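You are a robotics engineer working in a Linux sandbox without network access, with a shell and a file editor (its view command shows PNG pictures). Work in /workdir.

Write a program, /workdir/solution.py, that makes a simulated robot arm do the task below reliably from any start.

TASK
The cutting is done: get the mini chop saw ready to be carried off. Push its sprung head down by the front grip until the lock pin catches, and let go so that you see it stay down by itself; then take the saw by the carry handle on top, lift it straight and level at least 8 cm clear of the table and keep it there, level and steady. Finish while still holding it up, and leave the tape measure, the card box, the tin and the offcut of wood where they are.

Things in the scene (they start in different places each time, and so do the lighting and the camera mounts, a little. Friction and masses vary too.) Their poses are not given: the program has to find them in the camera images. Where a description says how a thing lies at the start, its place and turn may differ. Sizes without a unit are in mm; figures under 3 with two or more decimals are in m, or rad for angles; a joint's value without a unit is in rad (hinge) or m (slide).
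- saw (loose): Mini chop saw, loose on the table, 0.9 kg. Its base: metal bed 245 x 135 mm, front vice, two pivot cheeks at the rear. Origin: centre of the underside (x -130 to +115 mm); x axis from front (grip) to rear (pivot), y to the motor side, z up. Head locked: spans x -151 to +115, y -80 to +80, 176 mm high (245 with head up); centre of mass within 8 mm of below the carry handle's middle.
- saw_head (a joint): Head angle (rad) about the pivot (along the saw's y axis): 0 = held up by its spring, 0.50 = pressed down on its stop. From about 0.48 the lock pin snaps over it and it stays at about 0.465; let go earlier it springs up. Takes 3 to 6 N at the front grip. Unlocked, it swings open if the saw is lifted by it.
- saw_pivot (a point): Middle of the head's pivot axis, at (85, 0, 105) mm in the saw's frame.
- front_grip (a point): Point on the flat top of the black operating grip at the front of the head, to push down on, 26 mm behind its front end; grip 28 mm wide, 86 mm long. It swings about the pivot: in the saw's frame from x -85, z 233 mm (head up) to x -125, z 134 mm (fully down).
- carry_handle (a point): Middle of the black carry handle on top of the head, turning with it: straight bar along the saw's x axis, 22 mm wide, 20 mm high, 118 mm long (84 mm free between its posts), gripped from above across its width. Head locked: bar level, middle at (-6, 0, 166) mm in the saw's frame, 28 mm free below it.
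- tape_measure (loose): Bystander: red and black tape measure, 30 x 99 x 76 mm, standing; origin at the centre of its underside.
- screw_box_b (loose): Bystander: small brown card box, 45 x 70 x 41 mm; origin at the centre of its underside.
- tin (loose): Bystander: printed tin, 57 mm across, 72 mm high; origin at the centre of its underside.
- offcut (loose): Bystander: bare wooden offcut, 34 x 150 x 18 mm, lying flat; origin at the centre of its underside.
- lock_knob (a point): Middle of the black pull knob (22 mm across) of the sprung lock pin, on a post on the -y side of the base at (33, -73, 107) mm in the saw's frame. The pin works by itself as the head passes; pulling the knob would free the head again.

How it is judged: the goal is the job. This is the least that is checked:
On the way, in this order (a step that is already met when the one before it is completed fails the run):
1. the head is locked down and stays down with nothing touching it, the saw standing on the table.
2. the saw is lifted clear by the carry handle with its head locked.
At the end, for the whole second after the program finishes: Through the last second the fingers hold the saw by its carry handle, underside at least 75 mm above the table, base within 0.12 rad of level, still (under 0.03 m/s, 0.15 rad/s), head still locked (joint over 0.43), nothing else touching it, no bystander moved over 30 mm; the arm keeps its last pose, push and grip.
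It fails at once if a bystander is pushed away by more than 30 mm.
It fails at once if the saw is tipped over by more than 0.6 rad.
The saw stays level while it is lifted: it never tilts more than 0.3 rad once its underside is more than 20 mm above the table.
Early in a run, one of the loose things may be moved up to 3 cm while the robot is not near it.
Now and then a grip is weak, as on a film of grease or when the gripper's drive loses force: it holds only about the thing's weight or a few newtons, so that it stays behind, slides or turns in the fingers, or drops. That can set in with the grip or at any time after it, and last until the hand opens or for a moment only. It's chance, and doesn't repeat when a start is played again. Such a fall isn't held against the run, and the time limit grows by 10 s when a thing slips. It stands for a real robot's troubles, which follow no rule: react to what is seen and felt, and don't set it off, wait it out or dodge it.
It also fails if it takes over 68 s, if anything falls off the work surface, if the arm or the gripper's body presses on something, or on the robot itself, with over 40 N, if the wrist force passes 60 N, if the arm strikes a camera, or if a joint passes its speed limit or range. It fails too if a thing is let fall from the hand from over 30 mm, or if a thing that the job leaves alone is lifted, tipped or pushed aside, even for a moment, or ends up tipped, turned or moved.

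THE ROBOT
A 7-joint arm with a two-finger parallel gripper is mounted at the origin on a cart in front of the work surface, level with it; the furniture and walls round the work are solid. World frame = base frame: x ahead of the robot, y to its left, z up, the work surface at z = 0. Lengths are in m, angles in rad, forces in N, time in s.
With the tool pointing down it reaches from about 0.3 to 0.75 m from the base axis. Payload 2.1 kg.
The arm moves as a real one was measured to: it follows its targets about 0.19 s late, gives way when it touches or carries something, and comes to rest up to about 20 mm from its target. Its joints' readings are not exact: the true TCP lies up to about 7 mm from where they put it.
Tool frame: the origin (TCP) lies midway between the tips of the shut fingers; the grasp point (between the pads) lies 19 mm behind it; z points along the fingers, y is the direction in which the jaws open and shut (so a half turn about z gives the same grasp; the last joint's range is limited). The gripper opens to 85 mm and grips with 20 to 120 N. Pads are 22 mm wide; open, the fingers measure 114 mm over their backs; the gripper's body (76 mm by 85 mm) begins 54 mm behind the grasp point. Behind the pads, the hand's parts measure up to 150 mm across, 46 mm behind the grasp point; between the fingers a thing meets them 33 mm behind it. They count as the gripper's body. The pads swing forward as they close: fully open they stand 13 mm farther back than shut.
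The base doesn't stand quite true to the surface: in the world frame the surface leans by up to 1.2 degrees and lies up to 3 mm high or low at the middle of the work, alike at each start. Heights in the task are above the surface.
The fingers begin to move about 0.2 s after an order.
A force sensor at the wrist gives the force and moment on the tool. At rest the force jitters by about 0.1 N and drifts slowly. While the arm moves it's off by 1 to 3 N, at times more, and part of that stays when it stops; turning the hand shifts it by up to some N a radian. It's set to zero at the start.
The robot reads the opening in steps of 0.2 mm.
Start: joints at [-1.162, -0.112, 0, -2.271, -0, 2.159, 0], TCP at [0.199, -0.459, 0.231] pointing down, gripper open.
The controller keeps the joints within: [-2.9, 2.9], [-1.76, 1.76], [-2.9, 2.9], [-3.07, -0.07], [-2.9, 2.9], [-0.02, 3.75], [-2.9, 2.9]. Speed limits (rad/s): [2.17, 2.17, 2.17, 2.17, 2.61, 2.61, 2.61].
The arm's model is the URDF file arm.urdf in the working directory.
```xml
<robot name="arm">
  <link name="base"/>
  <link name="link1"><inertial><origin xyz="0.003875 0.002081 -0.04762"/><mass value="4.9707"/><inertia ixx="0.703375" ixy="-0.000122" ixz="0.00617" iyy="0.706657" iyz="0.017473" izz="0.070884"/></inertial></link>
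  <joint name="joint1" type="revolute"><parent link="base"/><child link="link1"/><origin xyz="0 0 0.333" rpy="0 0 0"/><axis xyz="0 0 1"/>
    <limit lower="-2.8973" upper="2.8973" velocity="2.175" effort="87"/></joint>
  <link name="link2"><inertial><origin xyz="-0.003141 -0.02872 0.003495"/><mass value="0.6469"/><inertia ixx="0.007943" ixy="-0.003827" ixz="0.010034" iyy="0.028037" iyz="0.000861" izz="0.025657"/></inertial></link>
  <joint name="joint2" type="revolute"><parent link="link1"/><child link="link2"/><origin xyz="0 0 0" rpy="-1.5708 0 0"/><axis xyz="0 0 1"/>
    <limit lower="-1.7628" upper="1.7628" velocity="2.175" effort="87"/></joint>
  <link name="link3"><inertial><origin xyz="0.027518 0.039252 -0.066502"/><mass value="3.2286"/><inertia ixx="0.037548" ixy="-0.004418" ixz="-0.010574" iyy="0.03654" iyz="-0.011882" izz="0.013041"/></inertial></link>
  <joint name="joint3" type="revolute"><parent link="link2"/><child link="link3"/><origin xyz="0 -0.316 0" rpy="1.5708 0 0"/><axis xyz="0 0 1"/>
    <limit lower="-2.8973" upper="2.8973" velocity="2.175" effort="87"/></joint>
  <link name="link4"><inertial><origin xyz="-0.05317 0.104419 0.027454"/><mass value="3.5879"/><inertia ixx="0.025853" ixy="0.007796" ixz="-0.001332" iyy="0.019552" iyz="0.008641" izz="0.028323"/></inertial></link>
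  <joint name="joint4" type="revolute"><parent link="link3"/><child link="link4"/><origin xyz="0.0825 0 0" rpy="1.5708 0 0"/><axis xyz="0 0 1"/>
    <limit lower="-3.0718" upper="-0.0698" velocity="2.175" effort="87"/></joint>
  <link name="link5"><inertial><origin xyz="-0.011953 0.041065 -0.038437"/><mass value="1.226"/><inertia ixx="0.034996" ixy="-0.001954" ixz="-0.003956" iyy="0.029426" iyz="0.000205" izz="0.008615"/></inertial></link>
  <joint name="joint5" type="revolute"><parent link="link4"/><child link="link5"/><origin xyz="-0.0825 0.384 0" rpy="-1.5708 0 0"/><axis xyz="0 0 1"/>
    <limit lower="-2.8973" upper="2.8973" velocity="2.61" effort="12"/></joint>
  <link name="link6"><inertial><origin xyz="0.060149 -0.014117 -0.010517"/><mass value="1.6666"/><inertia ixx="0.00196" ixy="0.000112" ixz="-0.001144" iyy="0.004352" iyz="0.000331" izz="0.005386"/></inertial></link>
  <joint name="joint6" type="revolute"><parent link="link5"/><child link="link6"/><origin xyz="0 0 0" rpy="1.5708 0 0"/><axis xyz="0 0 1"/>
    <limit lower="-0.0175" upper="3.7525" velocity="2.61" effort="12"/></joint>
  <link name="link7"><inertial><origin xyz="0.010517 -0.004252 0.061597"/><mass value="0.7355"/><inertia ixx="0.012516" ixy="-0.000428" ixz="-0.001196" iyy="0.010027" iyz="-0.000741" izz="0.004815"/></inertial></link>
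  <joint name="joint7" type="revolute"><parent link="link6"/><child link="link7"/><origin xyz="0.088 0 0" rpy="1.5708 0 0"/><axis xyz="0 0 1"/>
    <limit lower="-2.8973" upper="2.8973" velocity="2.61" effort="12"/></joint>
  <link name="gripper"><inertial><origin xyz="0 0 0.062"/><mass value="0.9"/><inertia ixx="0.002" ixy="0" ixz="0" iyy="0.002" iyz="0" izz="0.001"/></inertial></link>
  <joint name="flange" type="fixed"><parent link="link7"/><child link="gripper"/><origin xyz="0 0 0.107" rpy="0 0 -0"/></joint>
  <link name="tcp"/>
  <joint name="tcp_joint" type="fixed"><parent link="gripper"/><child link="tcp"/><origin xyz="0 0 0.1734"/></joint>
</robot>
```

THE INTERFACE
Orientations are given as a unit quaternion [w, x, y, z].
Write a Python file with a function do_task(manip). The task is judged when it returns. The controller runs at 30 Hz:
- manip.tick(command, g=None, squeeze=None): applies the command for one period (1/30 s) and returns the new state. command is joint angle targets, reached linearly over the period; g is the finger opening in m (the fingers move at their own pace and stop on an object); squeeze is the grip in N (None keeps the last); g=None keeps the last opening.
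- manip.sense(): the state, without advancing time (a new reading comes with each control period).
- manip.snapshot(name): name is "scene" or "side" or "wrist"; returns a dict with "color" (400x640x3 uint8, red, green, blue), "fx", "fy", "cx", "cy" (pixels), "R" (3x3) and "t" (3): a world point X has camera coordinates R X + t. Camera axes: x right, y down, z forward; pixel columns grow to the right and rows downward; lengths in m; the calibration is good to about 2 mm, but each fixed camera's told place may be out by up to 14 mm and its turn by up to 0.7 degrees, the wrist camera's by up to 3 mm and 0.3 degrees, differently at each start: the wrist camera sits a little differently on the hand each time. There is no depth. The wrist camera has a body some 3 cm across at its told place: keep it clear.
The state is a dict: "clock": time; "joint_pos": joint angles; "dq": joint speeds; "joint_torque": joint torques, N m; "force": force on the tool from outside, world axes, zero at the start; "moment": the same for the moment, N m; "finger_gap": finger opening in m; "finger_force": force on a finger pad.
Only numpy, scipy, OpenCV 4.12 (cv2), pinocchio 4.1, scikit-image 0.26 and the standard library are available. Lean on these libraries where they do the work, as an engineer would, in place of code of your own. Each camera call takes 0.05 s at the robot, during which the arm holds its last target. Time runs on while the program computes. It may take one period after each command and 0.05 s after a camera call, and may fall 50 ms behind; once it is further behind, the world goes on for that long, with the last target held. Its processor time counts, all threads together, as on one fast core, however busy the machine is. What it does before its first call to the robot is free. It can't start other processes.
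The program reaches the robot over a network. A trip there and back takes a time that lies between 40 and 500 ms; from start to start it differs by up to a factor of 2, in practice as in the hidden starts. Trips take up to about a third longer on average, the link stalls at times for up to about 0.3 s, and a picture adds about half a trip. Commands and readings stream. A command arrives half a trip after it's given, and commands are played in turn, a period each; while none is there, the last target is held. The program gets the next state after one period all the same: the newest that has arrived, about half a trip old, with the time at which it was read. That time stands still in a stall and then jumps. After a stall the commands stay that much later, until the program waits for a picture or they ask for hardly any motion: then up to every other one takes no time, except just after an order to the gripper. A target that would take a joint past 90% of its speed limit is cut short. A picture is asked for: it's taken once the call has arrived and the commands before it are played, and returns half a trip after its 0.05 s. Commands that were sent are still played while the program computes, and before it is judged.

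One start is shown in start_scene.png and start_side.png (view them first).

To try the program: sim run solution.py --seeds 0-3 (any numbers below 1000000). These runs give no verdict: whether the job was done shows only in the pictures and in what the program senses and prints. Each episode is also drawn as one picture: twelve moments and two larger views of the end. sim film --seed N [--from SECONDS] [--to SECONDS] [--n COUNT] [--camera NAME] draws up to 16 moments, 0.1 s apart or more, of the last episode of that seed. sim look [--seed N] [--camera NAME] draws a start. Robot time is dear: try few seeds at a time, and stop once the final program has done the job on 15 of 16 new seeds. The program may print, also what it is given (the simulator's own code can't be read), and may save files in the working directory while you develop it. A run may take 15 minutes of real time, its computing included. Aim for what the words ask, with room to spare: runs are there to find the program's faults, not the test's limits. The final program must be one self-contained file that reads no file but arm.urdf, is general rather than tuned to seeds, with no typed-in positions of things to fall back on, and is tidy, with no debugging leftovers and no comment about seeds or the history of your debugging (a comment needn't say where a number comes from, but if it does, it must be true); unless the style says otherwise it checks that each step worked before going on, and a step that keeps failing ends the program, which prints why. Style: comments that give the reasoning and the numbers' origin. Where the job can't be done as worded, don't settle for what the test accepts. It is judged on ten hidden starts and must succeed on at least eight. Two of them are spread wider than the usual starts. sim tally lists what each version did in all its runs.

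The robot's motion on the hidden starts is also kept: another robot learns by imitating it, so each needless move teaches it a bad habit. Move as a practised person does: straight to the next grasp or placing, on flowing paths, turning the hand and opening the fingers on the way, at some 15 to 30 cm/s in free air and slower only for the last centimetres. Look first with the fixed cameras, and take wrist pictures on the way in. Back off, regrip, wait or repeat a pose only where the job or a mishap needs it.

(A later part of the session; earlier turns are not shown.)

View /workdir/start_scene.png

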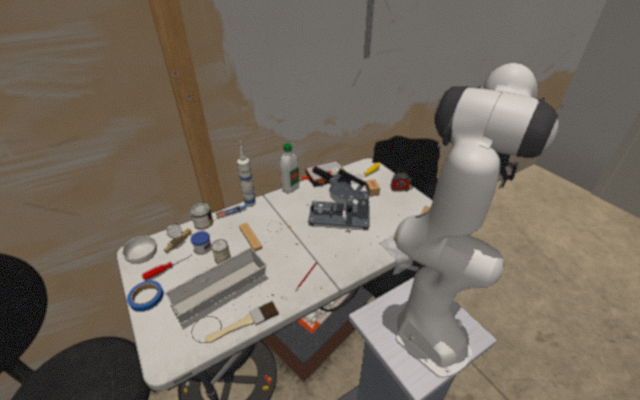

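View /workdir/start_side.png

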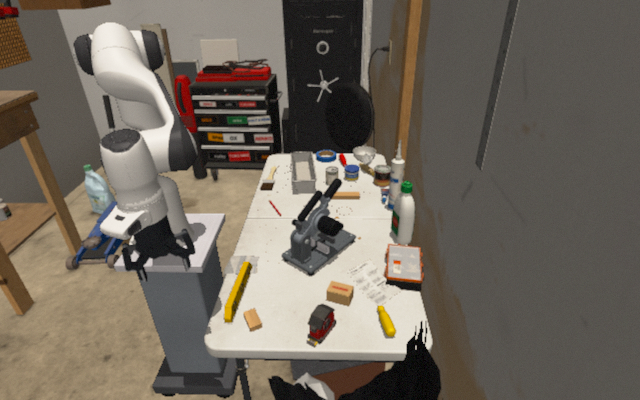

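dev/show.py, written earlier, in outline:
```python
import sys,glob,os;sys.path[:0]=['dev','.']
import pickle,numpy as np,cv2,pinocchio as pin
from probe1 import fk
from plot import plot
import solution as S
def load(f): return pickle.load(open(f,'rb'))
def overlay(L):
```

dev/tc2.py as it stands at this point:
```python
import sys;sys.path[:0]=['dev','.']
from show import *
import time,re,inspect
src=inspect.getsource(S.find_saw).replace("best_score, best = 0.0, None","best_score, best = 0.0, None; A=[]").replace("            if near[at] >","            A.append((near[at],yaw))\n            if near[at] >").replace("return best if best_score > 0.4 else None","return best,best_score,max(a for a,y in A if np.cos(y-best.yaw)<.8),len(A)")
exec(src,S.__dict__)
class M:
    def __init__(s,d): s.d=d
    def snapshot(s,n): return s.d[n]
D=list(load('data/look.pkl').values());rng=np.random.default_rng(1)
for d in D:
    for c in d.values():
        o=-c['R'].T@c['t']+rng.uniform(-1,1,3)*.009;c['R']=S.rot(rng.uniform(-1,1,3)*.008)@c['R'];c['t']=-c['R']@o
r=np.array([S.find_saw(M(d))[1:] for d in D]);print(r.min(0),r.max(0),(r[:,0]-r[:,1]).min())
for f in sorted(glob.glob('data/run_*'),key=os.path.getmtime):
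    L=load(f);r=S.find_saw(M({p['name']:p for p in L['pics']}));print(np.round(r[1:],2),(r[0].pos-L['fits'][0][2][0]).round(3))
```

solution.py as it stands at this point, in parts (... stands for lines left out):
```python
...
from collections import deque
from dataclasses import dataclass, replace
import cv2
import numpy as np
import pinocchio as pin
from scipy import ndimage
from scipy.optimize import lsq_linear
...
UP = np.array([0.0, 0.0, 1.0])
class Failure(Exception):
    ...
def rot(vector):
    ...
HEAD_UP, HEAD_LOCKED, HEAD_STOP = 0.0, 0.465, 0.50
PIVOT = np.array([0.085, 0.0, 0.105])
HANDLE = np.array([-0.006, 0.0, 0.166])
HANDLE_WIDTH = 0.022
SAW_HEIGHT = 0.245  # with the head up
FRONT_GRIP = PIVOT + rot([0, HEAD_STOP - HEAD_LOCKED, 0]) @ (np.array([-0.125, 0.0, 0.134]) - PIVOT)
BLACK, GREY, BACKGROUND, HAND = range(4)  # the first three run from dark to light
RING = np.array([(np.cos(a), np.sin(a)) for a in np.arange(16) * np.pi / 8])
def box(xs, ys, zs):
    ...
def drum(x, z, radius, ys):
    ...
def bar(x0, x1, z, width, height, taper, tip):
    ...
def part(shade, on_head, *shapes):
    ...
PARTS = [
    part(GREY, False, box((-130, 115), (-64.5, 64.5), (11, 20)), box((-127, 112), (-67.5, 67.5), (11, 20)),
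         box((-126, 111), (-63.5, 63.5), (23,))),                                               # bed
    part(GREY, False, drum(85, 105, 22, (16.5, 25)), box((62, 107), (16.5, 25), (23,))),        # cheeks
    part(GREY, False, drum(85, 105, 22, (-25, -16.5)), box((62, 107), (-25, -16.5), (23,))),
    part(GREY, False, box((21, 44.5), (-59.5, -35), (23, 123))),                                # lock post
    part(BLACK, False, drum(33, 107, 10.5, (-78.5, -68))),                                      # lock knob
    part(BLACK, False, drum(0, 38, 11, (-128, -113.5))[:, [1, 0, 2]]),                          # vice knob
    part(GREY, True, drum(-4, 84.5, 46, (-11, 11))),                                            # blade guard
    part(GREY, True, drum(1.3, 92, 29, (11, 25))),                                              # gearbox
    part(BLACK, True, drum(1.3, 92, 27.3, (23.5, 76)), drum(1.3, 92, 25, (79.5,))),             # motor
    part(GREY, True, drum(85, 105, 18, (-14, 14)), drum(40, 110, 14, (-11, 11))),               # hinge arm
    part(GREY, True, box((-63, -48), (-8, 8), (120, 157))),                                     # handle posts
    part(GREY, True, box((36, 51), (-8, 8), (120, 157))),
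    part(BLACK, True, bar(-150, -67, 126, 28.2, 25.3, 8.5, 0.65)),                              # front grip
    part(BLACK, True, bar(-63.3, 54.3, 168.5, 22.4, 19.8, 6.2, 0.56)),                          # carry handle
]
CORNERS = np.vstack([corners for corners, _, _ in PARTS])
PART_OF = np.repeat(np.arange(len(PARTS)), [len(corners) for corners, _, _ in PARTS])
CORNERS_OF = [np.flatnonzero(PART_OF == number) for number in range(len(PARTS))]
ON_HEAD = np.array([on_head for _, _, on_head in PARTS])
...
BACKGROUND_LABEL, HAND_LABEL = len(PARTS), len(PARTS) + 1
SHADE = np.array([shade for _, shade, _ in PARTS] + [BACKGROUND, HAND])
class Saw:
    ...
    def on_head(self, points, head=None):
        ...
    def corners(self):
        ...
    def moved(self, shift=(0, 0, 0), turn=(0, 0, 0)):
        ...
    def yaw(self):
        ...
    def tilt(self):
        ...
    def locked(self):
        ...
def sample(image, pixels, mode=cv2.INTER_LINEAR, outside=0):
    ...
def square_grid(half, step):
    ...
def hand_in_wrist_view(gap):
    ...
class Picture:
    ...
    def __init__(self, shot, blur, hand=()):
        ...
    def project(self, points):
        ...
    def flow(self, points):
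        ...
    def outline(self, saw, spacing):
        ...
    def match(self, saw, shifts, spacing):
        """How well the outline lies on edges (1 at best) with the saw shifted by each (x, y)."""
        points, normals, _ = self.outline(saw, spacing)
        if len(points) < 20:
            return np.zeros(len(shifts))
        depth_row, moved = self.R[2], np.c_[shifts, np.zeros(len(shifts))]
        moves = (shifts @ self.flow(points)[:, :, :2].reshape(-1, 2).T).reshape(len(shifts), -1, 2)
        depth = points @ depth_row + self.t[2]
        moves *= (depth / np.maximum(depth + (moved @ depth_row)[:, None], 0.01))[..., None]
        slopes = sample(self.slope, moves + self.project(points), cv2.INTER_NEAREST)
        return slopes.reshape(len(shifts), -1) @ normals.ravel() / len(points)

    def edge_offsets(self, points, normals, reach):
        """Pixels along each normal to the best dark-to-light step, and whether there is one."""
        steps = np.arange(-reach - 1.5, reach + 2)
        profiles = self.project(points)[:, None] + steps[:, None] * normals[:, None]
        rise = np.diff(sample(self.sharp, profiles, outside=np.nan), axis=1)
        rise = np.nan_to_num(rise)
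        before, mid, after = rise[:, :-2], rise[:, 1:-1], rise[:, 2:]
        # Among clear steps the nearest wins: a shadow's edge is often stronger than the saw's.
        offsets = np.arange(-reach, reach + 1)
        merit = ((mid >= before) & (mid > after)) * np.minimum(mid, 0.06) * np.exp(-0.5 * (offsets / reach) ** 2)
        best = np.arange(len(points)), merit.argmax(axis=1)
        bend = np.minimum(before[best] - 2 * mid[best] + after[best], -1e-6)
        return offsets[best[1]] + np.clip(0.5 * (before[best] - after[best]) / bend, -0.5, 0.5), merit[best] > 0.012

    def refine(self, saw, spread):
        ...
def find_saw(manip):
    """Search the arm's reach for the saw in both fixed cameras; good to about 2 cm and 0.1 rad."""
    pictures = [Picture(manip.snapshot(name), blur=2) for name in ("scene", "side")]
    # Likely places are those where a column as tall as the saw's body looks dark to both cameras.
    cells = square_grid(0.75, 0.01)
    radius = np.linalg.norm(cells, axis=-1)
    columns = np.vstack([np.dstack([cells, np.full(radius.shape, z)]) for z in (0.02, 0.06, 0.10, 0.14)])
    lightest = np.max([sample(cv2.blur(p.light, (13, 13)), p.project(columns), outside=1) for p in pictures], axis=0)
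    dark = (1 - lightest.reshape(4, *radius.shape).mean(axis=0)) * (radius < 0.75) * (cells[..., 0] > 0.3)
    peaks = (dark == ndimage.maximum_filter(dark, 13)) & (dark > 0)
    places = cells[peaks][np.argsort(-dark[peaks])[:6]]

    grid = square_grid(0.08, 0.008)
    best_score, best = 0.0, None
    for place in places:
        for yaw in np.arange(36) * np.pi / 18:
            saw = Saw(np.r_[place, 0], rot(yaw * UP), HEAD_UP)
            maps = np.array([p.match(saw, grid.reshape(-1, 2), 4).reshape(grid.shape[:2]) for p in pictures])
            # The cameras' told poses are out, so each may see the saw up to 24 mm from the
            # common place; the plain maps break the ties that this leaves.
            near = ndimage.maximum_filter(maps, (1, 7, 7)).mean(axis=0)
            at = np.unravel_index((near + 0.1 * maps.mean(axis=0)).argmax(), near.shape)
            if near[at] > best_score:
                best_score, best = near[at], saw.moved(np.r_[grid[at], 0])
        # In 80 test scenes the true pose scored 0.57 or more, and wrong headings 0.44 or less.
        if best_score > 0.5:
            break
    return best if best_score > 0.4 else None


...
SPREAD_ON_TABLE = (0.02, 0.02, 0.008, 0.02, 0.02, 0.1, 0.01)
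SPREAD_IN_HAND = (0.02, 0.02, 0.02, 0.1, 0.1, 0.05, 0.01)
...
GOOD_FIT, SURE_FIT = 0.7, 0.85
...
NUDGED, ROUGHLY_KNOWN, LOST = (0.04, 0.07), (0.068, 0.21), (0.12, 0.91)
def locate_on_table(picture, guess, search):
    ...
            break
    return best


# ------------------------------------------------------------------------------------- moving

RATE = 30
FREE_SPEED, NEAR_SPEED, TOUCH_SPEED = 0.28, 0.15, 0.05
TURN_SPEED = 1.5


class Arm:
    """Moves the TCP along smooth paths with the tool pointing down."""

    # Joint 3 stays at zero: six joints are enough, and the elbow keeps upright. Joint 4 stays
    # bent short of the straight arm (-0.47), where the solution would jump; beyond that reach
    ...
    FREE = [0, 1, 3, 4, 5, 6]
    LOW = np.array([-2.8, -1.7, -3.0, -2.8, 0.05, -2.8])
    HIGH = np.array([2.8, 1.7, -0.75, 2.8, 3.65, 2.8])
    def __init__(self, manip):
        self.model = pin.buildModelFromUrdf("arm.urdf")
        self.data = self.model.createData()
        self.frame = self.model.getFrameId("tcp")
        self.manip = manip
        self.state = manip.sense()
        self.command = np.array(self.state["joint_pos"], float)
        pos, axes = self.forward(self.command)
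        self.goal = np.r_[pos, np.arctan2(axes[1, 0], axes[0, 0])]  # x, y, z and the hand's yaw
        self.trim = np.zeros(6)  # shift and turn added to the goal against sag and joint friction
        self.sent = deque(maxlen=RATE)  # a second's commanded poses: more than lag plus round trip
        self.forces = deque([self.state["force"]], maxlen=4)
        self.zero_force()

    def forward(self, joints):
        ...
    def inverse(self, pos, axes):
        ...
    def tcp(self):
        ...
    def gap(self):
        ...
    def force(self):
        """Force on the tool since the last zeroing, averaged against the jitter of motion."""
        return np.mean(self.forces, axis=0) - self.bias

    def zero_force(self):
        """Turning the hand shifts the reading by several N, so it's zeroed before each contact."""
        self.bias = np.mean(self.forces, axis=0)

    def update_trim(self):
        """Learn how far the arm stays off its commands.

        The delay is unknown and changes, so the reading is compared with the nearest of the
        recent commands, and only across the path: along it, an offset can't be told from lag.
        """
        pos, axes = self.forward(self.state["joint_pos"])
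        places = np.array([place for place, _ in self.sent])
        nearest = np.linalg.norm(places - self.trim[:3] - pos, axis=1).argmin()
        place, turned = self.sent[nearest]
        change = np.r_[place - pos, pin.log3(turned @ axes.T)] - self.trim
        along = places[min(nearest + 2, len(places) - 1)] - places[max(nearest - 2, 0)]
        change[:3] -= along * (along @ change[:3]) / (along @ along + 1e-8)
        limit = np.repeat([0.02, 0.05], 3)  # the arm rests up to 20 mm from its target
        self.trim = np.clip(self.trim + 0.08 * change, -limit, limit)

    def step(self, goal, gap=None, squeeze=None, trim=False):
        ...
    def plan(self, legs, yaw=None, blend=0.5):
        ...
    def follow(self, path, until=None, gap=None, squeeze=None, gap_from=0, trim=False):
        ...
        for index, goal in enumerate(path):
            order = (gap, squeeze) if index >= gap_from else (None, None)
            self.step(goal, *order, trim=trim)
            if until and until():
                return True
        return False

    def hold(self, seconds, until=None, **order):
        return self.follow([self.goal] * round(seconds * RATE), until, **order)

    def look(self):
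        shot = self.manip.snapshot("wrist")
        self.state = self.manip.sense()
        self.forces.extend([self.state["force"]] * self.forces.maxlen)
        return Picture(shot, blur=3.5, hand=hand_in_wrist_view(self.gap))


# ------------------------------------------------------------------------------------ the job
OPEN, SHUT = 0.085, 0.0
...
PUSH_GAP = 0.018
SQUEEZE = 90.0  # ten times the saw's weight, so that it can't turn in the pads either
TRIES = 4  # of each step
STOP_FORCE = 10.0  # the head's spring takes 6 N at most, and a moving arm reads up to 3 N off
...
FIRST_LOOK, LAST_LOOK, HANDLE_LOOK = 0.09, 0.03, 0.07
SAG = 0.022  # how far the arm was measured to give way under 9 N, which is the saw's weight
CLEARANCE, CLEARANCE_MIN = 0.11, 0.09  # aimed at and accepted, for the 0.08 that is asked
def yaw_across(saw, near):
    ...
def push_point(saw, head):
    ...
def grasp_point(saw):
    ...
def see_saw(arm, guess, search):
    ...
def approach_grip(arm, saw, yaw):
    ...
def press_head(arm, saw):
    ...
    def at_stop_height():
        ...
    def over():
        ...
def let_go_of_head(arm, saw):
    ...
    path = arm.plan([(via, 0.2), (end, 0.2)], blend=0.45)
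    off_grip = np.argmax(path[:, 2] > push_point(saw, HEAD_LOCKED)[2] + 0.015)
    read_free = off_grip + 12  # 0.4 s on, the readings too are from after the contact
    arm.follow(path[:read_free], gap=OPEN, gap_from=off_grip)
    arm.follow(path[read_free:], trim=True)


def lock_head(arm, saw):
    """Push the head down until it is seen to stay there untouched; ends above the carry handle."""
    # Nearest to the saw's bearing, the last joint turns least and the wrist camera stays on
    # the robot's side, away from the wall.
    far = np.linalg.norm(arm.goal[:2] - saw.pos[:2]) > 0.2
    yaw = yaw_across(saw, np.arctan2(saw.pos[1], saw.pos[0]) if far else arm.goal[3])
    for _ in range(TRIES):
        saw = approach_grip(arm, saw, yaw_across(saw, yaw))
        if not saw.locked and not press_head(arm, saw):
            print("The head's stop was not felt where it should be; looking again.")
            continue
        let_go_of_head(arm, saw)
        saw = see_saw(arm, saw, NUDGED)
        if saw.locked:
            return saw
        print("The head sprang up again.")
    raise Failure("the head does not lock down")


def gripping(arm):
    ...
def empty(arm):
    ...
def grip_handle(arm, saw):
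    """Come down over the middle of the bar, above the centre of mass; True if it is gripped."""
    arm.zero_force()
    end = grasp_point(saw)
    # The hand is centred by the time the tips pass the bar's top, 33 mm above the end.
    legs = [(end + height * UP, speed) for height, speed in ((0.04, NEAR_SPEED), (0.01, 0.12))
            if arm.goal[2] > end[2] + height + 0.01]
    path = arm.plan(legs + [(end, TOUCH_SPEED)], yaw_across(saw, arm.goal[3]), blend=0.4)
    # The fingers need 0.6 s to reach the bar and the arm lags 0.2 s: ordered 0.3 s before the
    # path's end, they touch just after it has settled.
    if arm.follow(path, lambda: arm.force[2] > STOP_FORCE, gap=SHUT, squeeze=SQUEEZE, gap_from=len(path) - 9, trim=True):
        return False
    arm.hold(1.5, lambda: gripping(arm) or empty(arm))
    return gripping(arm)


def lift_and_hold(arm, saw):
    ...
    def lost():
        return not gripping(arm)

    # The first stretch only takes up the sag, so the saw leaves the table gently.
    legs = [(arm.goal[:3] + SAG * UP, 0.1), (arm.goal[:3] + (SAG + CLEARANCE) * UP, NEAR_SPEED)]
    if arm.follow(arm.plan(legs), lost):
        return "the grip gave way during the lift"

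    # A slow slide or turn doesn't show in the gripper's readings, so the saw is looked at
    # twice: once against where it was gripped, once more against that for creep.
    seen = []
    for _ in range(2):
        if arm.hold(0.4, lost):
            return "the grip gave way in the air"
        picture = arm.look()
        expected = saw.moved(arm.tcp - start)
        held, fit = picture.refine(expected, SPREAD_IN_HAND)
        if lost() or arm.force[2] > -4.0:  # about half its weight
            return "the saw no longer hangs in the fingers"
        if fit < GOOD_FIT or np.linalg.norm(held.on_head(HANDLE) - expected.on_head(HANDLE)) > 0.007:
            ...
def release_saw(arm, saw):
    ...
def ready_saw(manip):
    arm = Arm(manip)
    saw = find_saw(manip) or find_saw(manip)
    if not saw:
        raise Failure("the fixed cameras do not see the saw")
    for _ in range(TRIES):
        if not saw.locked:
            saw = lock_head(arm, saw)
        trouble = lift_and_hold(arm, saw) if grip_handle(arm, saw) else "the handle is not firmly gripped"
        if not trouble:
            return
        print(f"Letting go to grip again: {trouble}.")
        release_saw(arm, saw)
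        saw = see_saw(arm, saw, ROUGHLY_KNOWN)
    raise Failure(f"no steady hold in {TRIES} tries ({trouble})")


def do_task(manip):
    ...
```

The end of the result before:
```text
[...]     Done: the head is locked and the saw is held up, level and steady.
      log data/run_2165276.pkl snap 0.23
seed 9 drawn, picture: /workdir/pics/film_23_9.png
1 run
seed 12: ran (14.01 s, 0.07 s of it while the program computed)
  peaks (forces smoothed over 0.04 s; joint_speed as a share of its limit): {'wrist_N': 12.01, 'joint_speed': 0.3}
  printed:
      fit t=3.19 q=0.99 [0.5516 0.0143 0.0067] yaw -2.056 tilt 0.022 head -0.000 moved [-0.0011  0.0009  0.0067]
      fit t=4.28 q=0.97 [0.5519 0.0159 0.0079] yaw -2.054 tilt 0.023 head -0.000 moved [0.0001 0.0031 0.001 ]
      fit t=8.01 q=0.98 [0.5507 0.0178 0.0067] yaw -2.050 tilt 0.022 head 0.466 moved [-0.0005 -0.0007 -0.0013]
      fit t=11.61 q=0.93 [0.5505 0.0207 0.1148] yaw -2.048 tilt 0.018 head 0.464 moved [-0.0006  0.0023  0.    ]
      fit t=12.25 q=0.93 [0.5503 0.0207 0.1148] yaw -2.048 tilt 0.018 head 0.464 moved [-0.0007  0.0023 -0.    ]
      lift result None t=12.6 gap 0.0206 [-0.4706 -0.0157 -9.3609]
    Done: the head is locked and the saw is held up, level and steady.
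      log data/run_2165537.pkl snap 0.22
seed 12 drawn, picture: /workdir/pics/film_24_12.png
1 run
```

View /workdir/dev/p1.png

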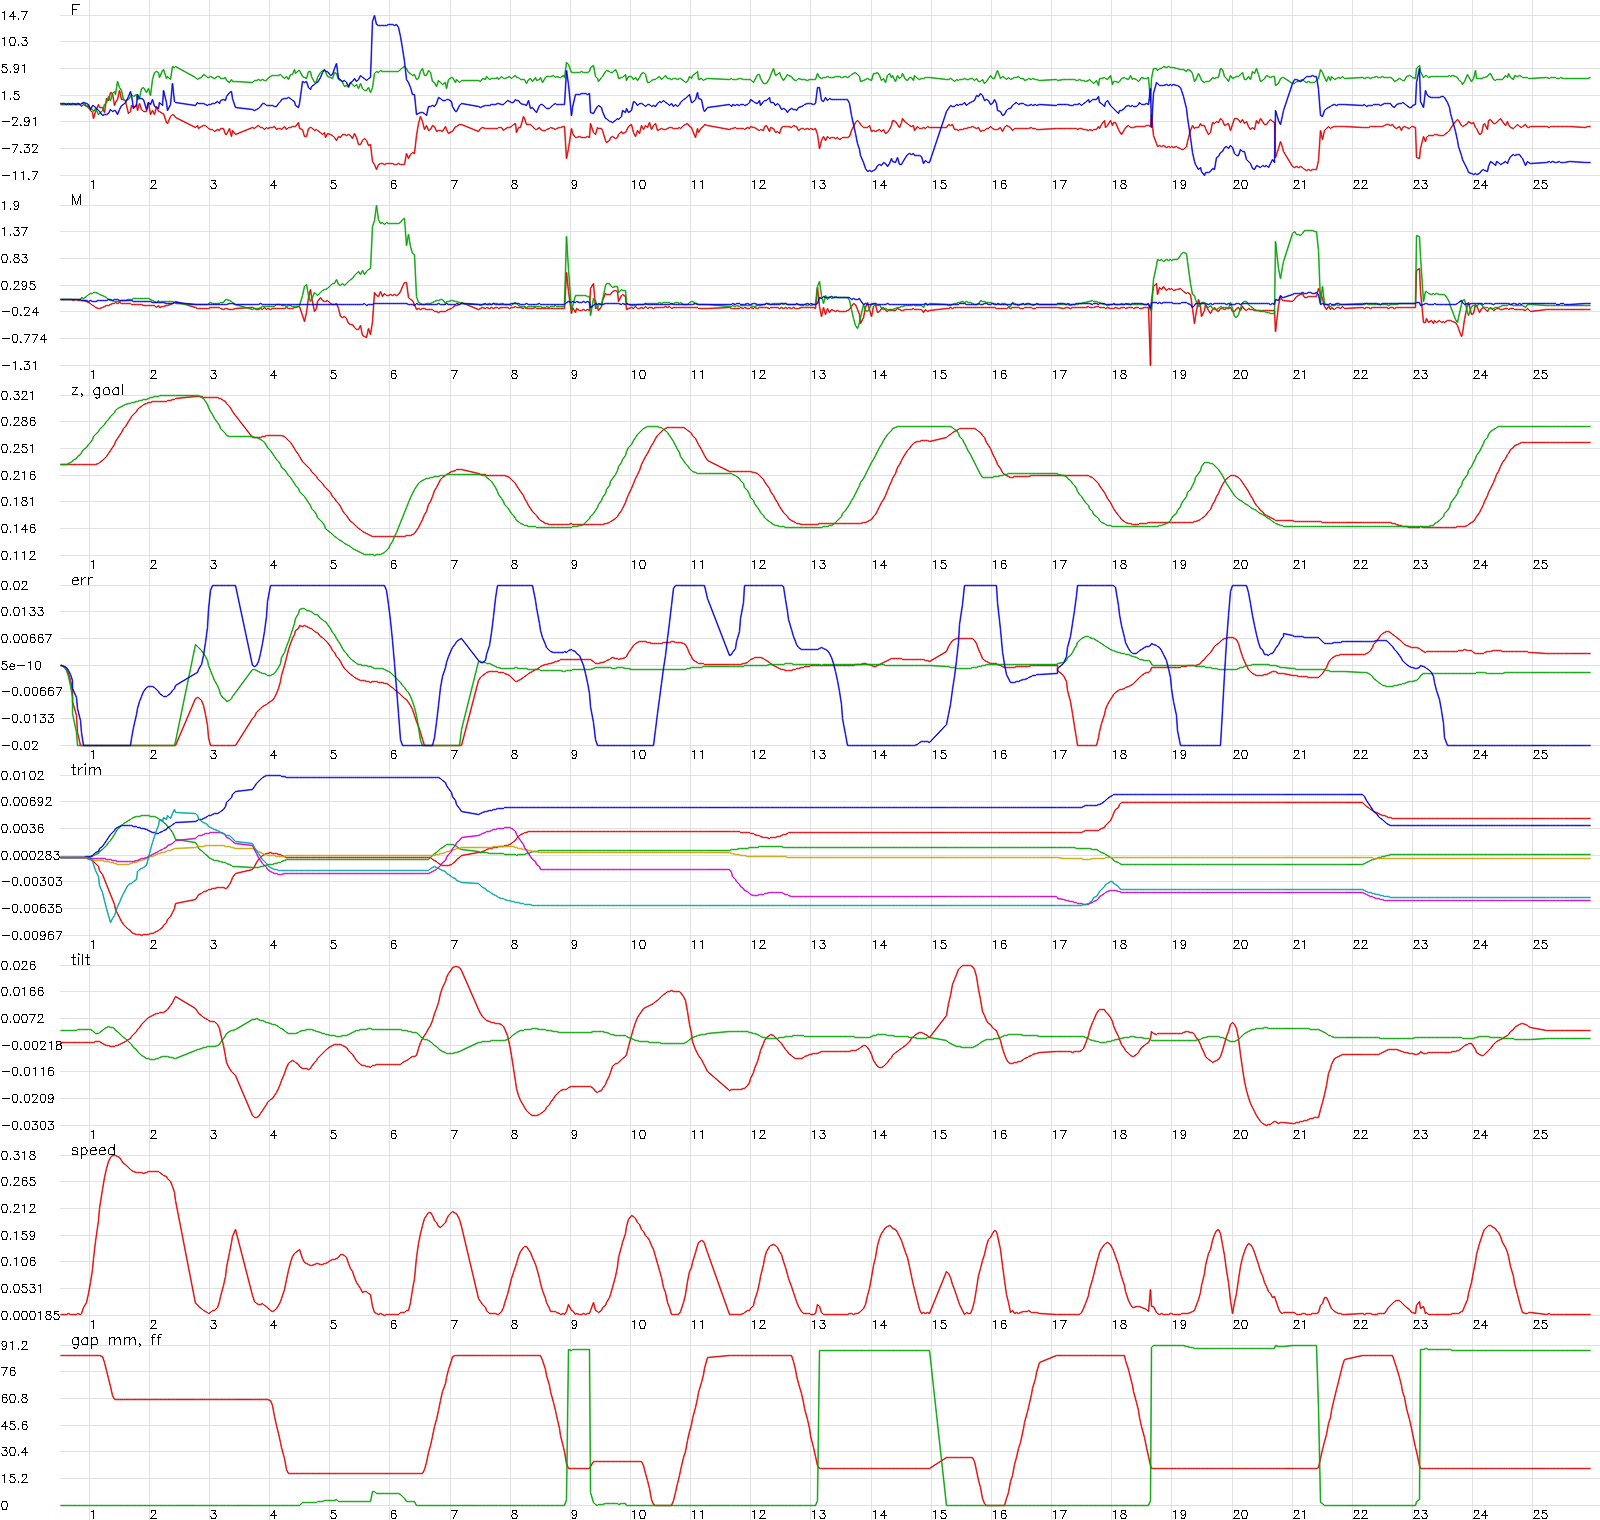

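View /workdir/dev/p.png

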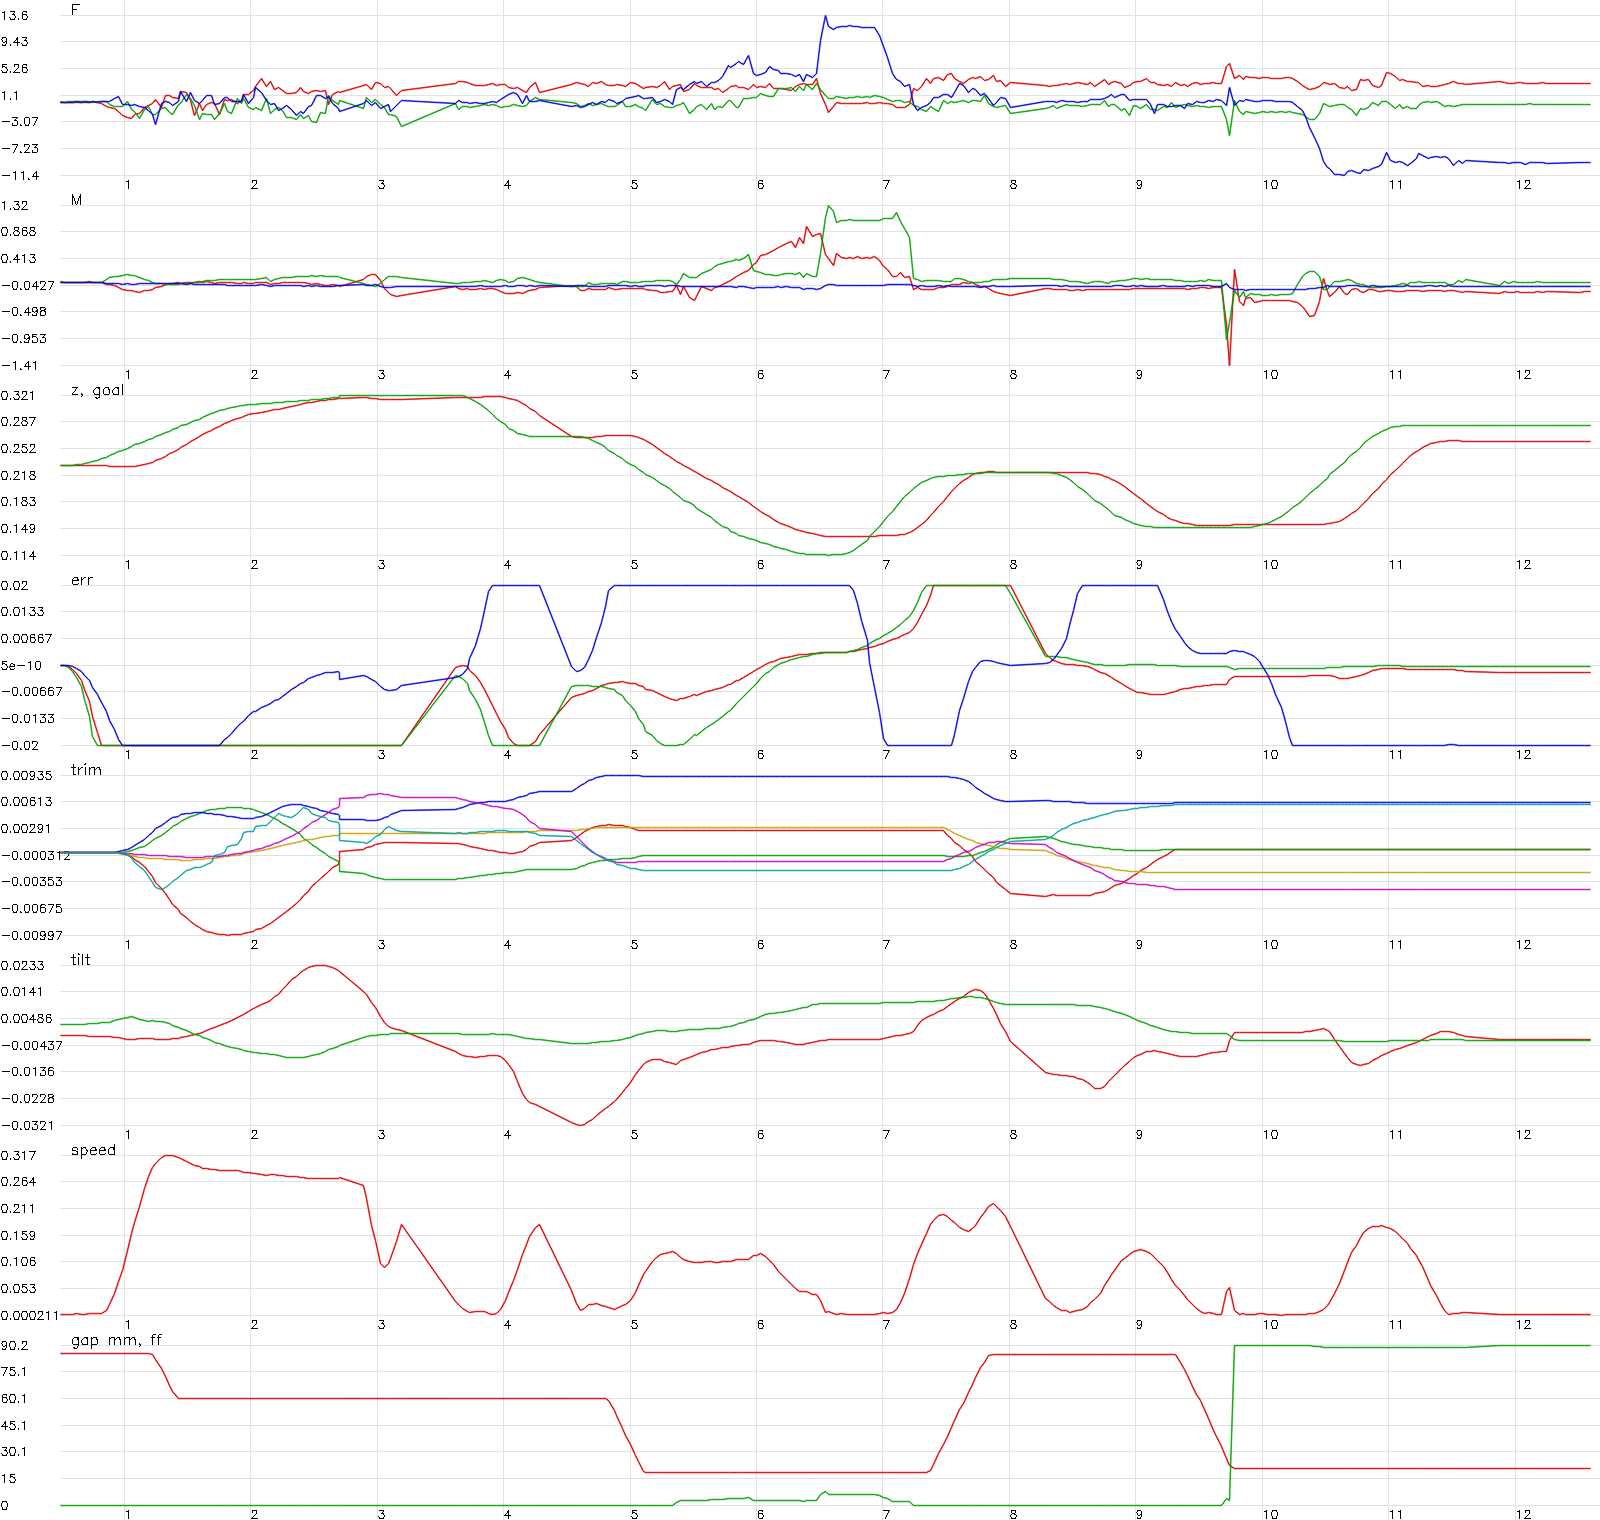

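```bash
cd /workdir; python3 - <<'E'
s=open('solution.py').read()
def rep(a,b):
    global s
    assert s.count(a)==1,a
    s=s.replace(a,b)
def between(a,b,new):
    global s
    i=s.index(a);j=s.index(b,i);s=s[:i]+new+s[j:]
rep('''        # In 80 test scenes the true pose scored 0.57 or more, and wrong headings 0.44 or less.
''','''        # The true pose was seen to score about 0.7 and wrong headings under 0.45.
''')
rep("    return best if best_score > 0.4 else None","    # A half-hidden saw scores less, but is worth a look with the wrist camera.\n    return best if best_score > 0.35 else None")
rep('''        depth_row, moved = self.R[2], np.c_[shifts, np.zeros(len(shifts))]
''','')
rep('''        depth = points @ depth_row + self.t[2]
        moves *= (depth / np.maximum(depth + (moved @ depth_row)[:, None], 0.01))[..., None]
''','''        # Scaled by the change in depth, the flow holds for large shifts too.
        depth = points @ self.R[2] + self.t[2]
        moves *= (depth / np.maximum(depth + (shifts @ self.R[2, :2])[:, None], 0.01))[..., None]
''')
rep('''        rise = np.diff(sample(self.sharp, profiles, outside=np.nan), axis=1)
        rise = np.nan_to_num(rise)
''','''        rise = np.nan_to_num(np.diff(sample(self.sharp, profiles, outside=np.nan), axis=1))
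''')
rep("self.sent = deque(maxlen=RATE)  # a second's commanded poses: more than lag plus round trip","self.sent = deque(maxlen=36)  # commanded poses of 1.2 s: the lag, the longest trip and a stall")
rep('maxlen=4)','maxlen=12)')
rep("return np.mean(self.forces, axis=0) - self.bias","return np.mean(list(self.forces)[-4:], axis=0) - self.bias")
rep("self.bias = np.mean(self.forces, axis=0)","self.bias = np.median(self.forces, axis=0)")
rep('''self.forces.extend([self.state["force"]] * self.forces.maxlen)''','''self.forces.extend([self.state["force"]] * 4)  # stands in for the readings missed meanwhile''')
rep('''    def look(self):
''','''    def look(self):
        """A wrist picture, taken once the commands sent so far have been played."""
''')
rep('''    def hold(self, seconds, until=None, **order):
        return self.follow([self.goal] * round(seconds * RATE), until, **order)''','''    def hold(self, seconds, until, gap=None):
        return self.follow([self.goal] * round(seconds * RATE), until, gap)''')
rep('''FREE_SPEED, NEAR_SPEED, TOUCH_SPEED = 0.28, 0.15, 0.05
TURN_SPEED = 1.5
''','''FREE_SPEED, NEAR_SPEED, TOUCH_SPEED = 0.28, 0.15, 0.05  # m/s
TURN_SPEED = 1.5  # rad/s
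''')
rep('''        self.trim = np.clip(self.trim + 0.08 * change, -limit, limit)''','''        self.trim = np.clip(self.trim + 0.08 * change, -limit, limit)  # settles in about 0.4 s''')
between("def lock_head","    for _ in range(TRIES):\n        saw = approach",'''def lock_head(arm, saw, yaw):
    """Push the head down until it is seen to stay there untouched; ends above the carry handle."""
''')
rep('''    arm.hold(1.5, lambda: gripping(arm) or empty(arm))
    return gripping(arm)''','''    arm.hold(2.0, lambda: arm.gap < HANDLE_WIDTH + 0.002)
    return gripping(arm) or arm.hold(0.5, lambda: gripping(arm))''')
rep('''        if fit < GOOD_FIT or np.linalg.norm(held.on_head(HANDLE) - expected.on_head(HANDLE)) > 0.007:''','''        along, _, down = (held.on_head(HANDLE) - expected.on_head(HANDLE)) @ saw.axes
        if fit < GOOD_FIT or np.hypot(along, down) > 0.006:  # a firm grip shows up to 4 mm''')
rep('''    for _ in range(TRIES):
        if not saw.locked:
            saw = lock_head(arm, saw)
''','''    # With the yaw nearer to the saw's bearing, the last joint turns least and the wrist camera
    # stays on the robot's side, away from the wall.
    yaw = yaw_across(saw, np.arctan2(saw.pos[1], saw.pos[0]))
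    for _ in range(TRIES):
        if not saw.locked:  # at the start, or if a fall has freed the head
            saw = lock_head(arm, saw, yaw)
''')
open('solution.py','w').write(s)
E
cat > dev/thand.py <<'E'
import sys;sys.path[:0]=['dev','.']
from show import *
res={};nat=[];pre=[]
for f in sorted(glob.glob('data/run_*'),key=os.path.getmtime)[-17:]:
    L=load(f);i,g,s,q=L['fits'][-1];s=S.Saw(*s);g=S.Saw(*g);d=L['pics'][i];p=S.Picture(d,3.5,S.hand_in_wrist_view(.021))
    nat.append((s.on_head(S.HANDLE)-g.on_head(S.HANDLE))@s.axes)
    for dz,th in((.005,0),(.01,0),(.02,0),(0,.05),(0,-.05),(0,.1),(0,-.1),(0,.18),(0,-.18),(.012,.1),(.012,-.1)):
        e=s.moved([0,0,0],s.axes[:,1]*th);e=e.moved(s.on_head(S.HANDLE)-e.on_head(S.HANDLE)+[0,0,dz])
        r,q=p.refine(e,S.SPREAD_IN_HAND)
        res.setdefault((dz,th),[]).append((q,np.linalg.norm(r.on_head(S.HANDLE)-s.on_head(S.HANDLE))*1e3,np.linalg.norm(pin.log3(r.axes@s.axes.T))))
for k,v in res.items(): v=np.array(v);print(k,'minq %.2f maxerr %.1fmm %.3frad'%(v[:,0].min(),v[:,1].max(),v[:,2].max()),'q of wrong',v[(v[:,1]>3)|(v[:,2]>.03),0].round(2))
print(np.abs(nat).max(0))
E
python3 dev/thand.py
cat > dev/tkin.py <<'E'
import sys;sys.path[:0]=['dev','.']
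from show import *
class M:
    def __init__(s): s.q=np.array([-1.162,-0.112,0,-2.271,0,2.159,0]);s.Q=[]
    def sense(s): return dict(joint_pos=s.q,force=np.zeros(3),finger_gap=.021,finger_force=89)
    def tick(s,c,g=None,sq=None): s.q=c.copy();s.Q.append(s.q);return s.sense()
np.set_printoptions(precision=2,suppress=True,linewidth=150)
for x,y in((.38,-.3),(.38,0),(.38,.3),(.55,-.33),(.55,.3),(.68,0),(.68,.22),(.68,-.25)):
  out=[];QQ=[]
  for yaw in np.arange(12)*np.pi/6+.01:
    m=M();a=S.Arm(m);saw=S.Saw(np.array([x,y,.005]),S.rot([0,0,yaw]),0.);S.see_saw=lambda arm,g,se:g
    E=[];st=a.step
    def step(goal,*k,**kw): st(goal,*k,**kw);E.append(np.linalg.norm(a.tcp-goal[:3]))
    a.step=step
    S.approach_grip(a,saw,S.yaw_across(saw,np.arctan2(y,x)));S.press_head(a,saw);S.let_go_of_head(a,saw);S.grip_handle(a,saw);a.follow(a.plan([(a.goal[:3]+.132*S.UP,.15)]))
    Q=np.array(m.Q);QQ.append(Q);tl=[np.arccos(-fk(q)[1][2,2]-1e-12) for q in Q]
    out.append((max(E)*1e3,max(tl),tl[-1],np.abs(np.diff(Q,axis=0)).max()*30))
  Q=np.vstack(QQ);print((x,y),np.max(out,0),Q.min(0),Q.max(0))
E
python3 dev/tkin.py
```

```text
(0.005, 0) minq 0.91 maxerr 0.1mm 0.001rad q of wrong []
(0.01, 0) minq 0.90 maxerr 0.1mm 0.001rad q of wrong []
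(0.02, 0) minq 0.90 maxerr 0.1mm 0.001rad q of wrong []
(0, 0.05) minq 0.90 maxerr 0.1mm 0.001rad q of wrong []
(0, -0.05) minq 0.90 maxerr 0.1mm 0.001rad q of wrong []
(0, 0.1) minq 0.92 maxerr 0.1mm 0.001rad q of wrong []
(0, -0.1) minq 0.66 maxerr 5.9mm 0.089rad q of wrong [0.66 0.68]
(0, 0.18) minq 0.34 maxerr 10.2mm 0.192rad q of wrong [0.34 0.35 0.39 0.35 0.39 0.37 0.38 0.38 0.4  0.43 0.4 ]
(0, -0.18) minq 0.37 maxerr 6.7mm 0.137rad q of wrong [0.66 0.44 0.68 0.37 0.65 0.73]
(0.012, 0.1) minq 0.92 maxerr 0.1mm 0.001rad q of wrong []
(0.012, -0.1) minq 0.65 maxerr 6.2mm 0.089rad q of wrong [0.67 0.67 0.68 0.67 0.74 0.65]
[0.00249633 0.00356904 0.00096475]
(0.38, -0.3) [4.22 0.   0.   1.7 ] [-1.16 -0.46  0.   -2.8  -0.    1.9  -1.44] [-0.43  0.31  0.   -1.92 -0.    2.49  1.66]
(0.38, 0) [0.37 0.12 0.   1.08] [-1.16 -0.86  0.   -3.   -0.    1.78 -1.36] [ 0.3   0.05  0.   -2.27 -0.    2.49  1.86]
(0.38, 0.3) [0.   0.   0.   1.08] [-1.16 -1.    0.   -2.8  -0.    1.73 -1.68] [ 0.91  0.31  0.   -2.   -0.    2.49  1.42]
(0.55, -0.33) [0.   0.   0.   1.26] [-1.16 -0.17  0.   -2.29 -0.    1.7  -1.25] [-0.36  0.81  0.   -1.18 -0.    2.42  1.72]
(0.55, 0.3) [0.   0.   0.   1.06] [-1.16 -0.69  0.   -2.6  -0.    1.78 -1.26] [ 0.68  0.75  0.   -1.29 -0.    2.43  1.72]
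(0.68, 0) [0.01 0.   0.   1.69] [-1.16 -0.33  0.   -2.36 -0.    1.63 -1.22] [ 0.17  1.05  0.   -0.75 -0.    2.38  1.73]
(0.68, 0.22) [9.59 0.11 0.   1.7 ] [-1.16 -0.48  0.   -2.47 -0.    1.52 -1.43] [ 0.48  1.08  0.   -0.75 -0.    2.33  1.51]
(0.68, -0.25) [7.93 0.15 0.   1.7 ] [-1.16 -0.16  0.   -2.27 -0.    1.52 -1.57] [-0.19  1.08  0.   -0.75 -0.    2.31  1.37]
```

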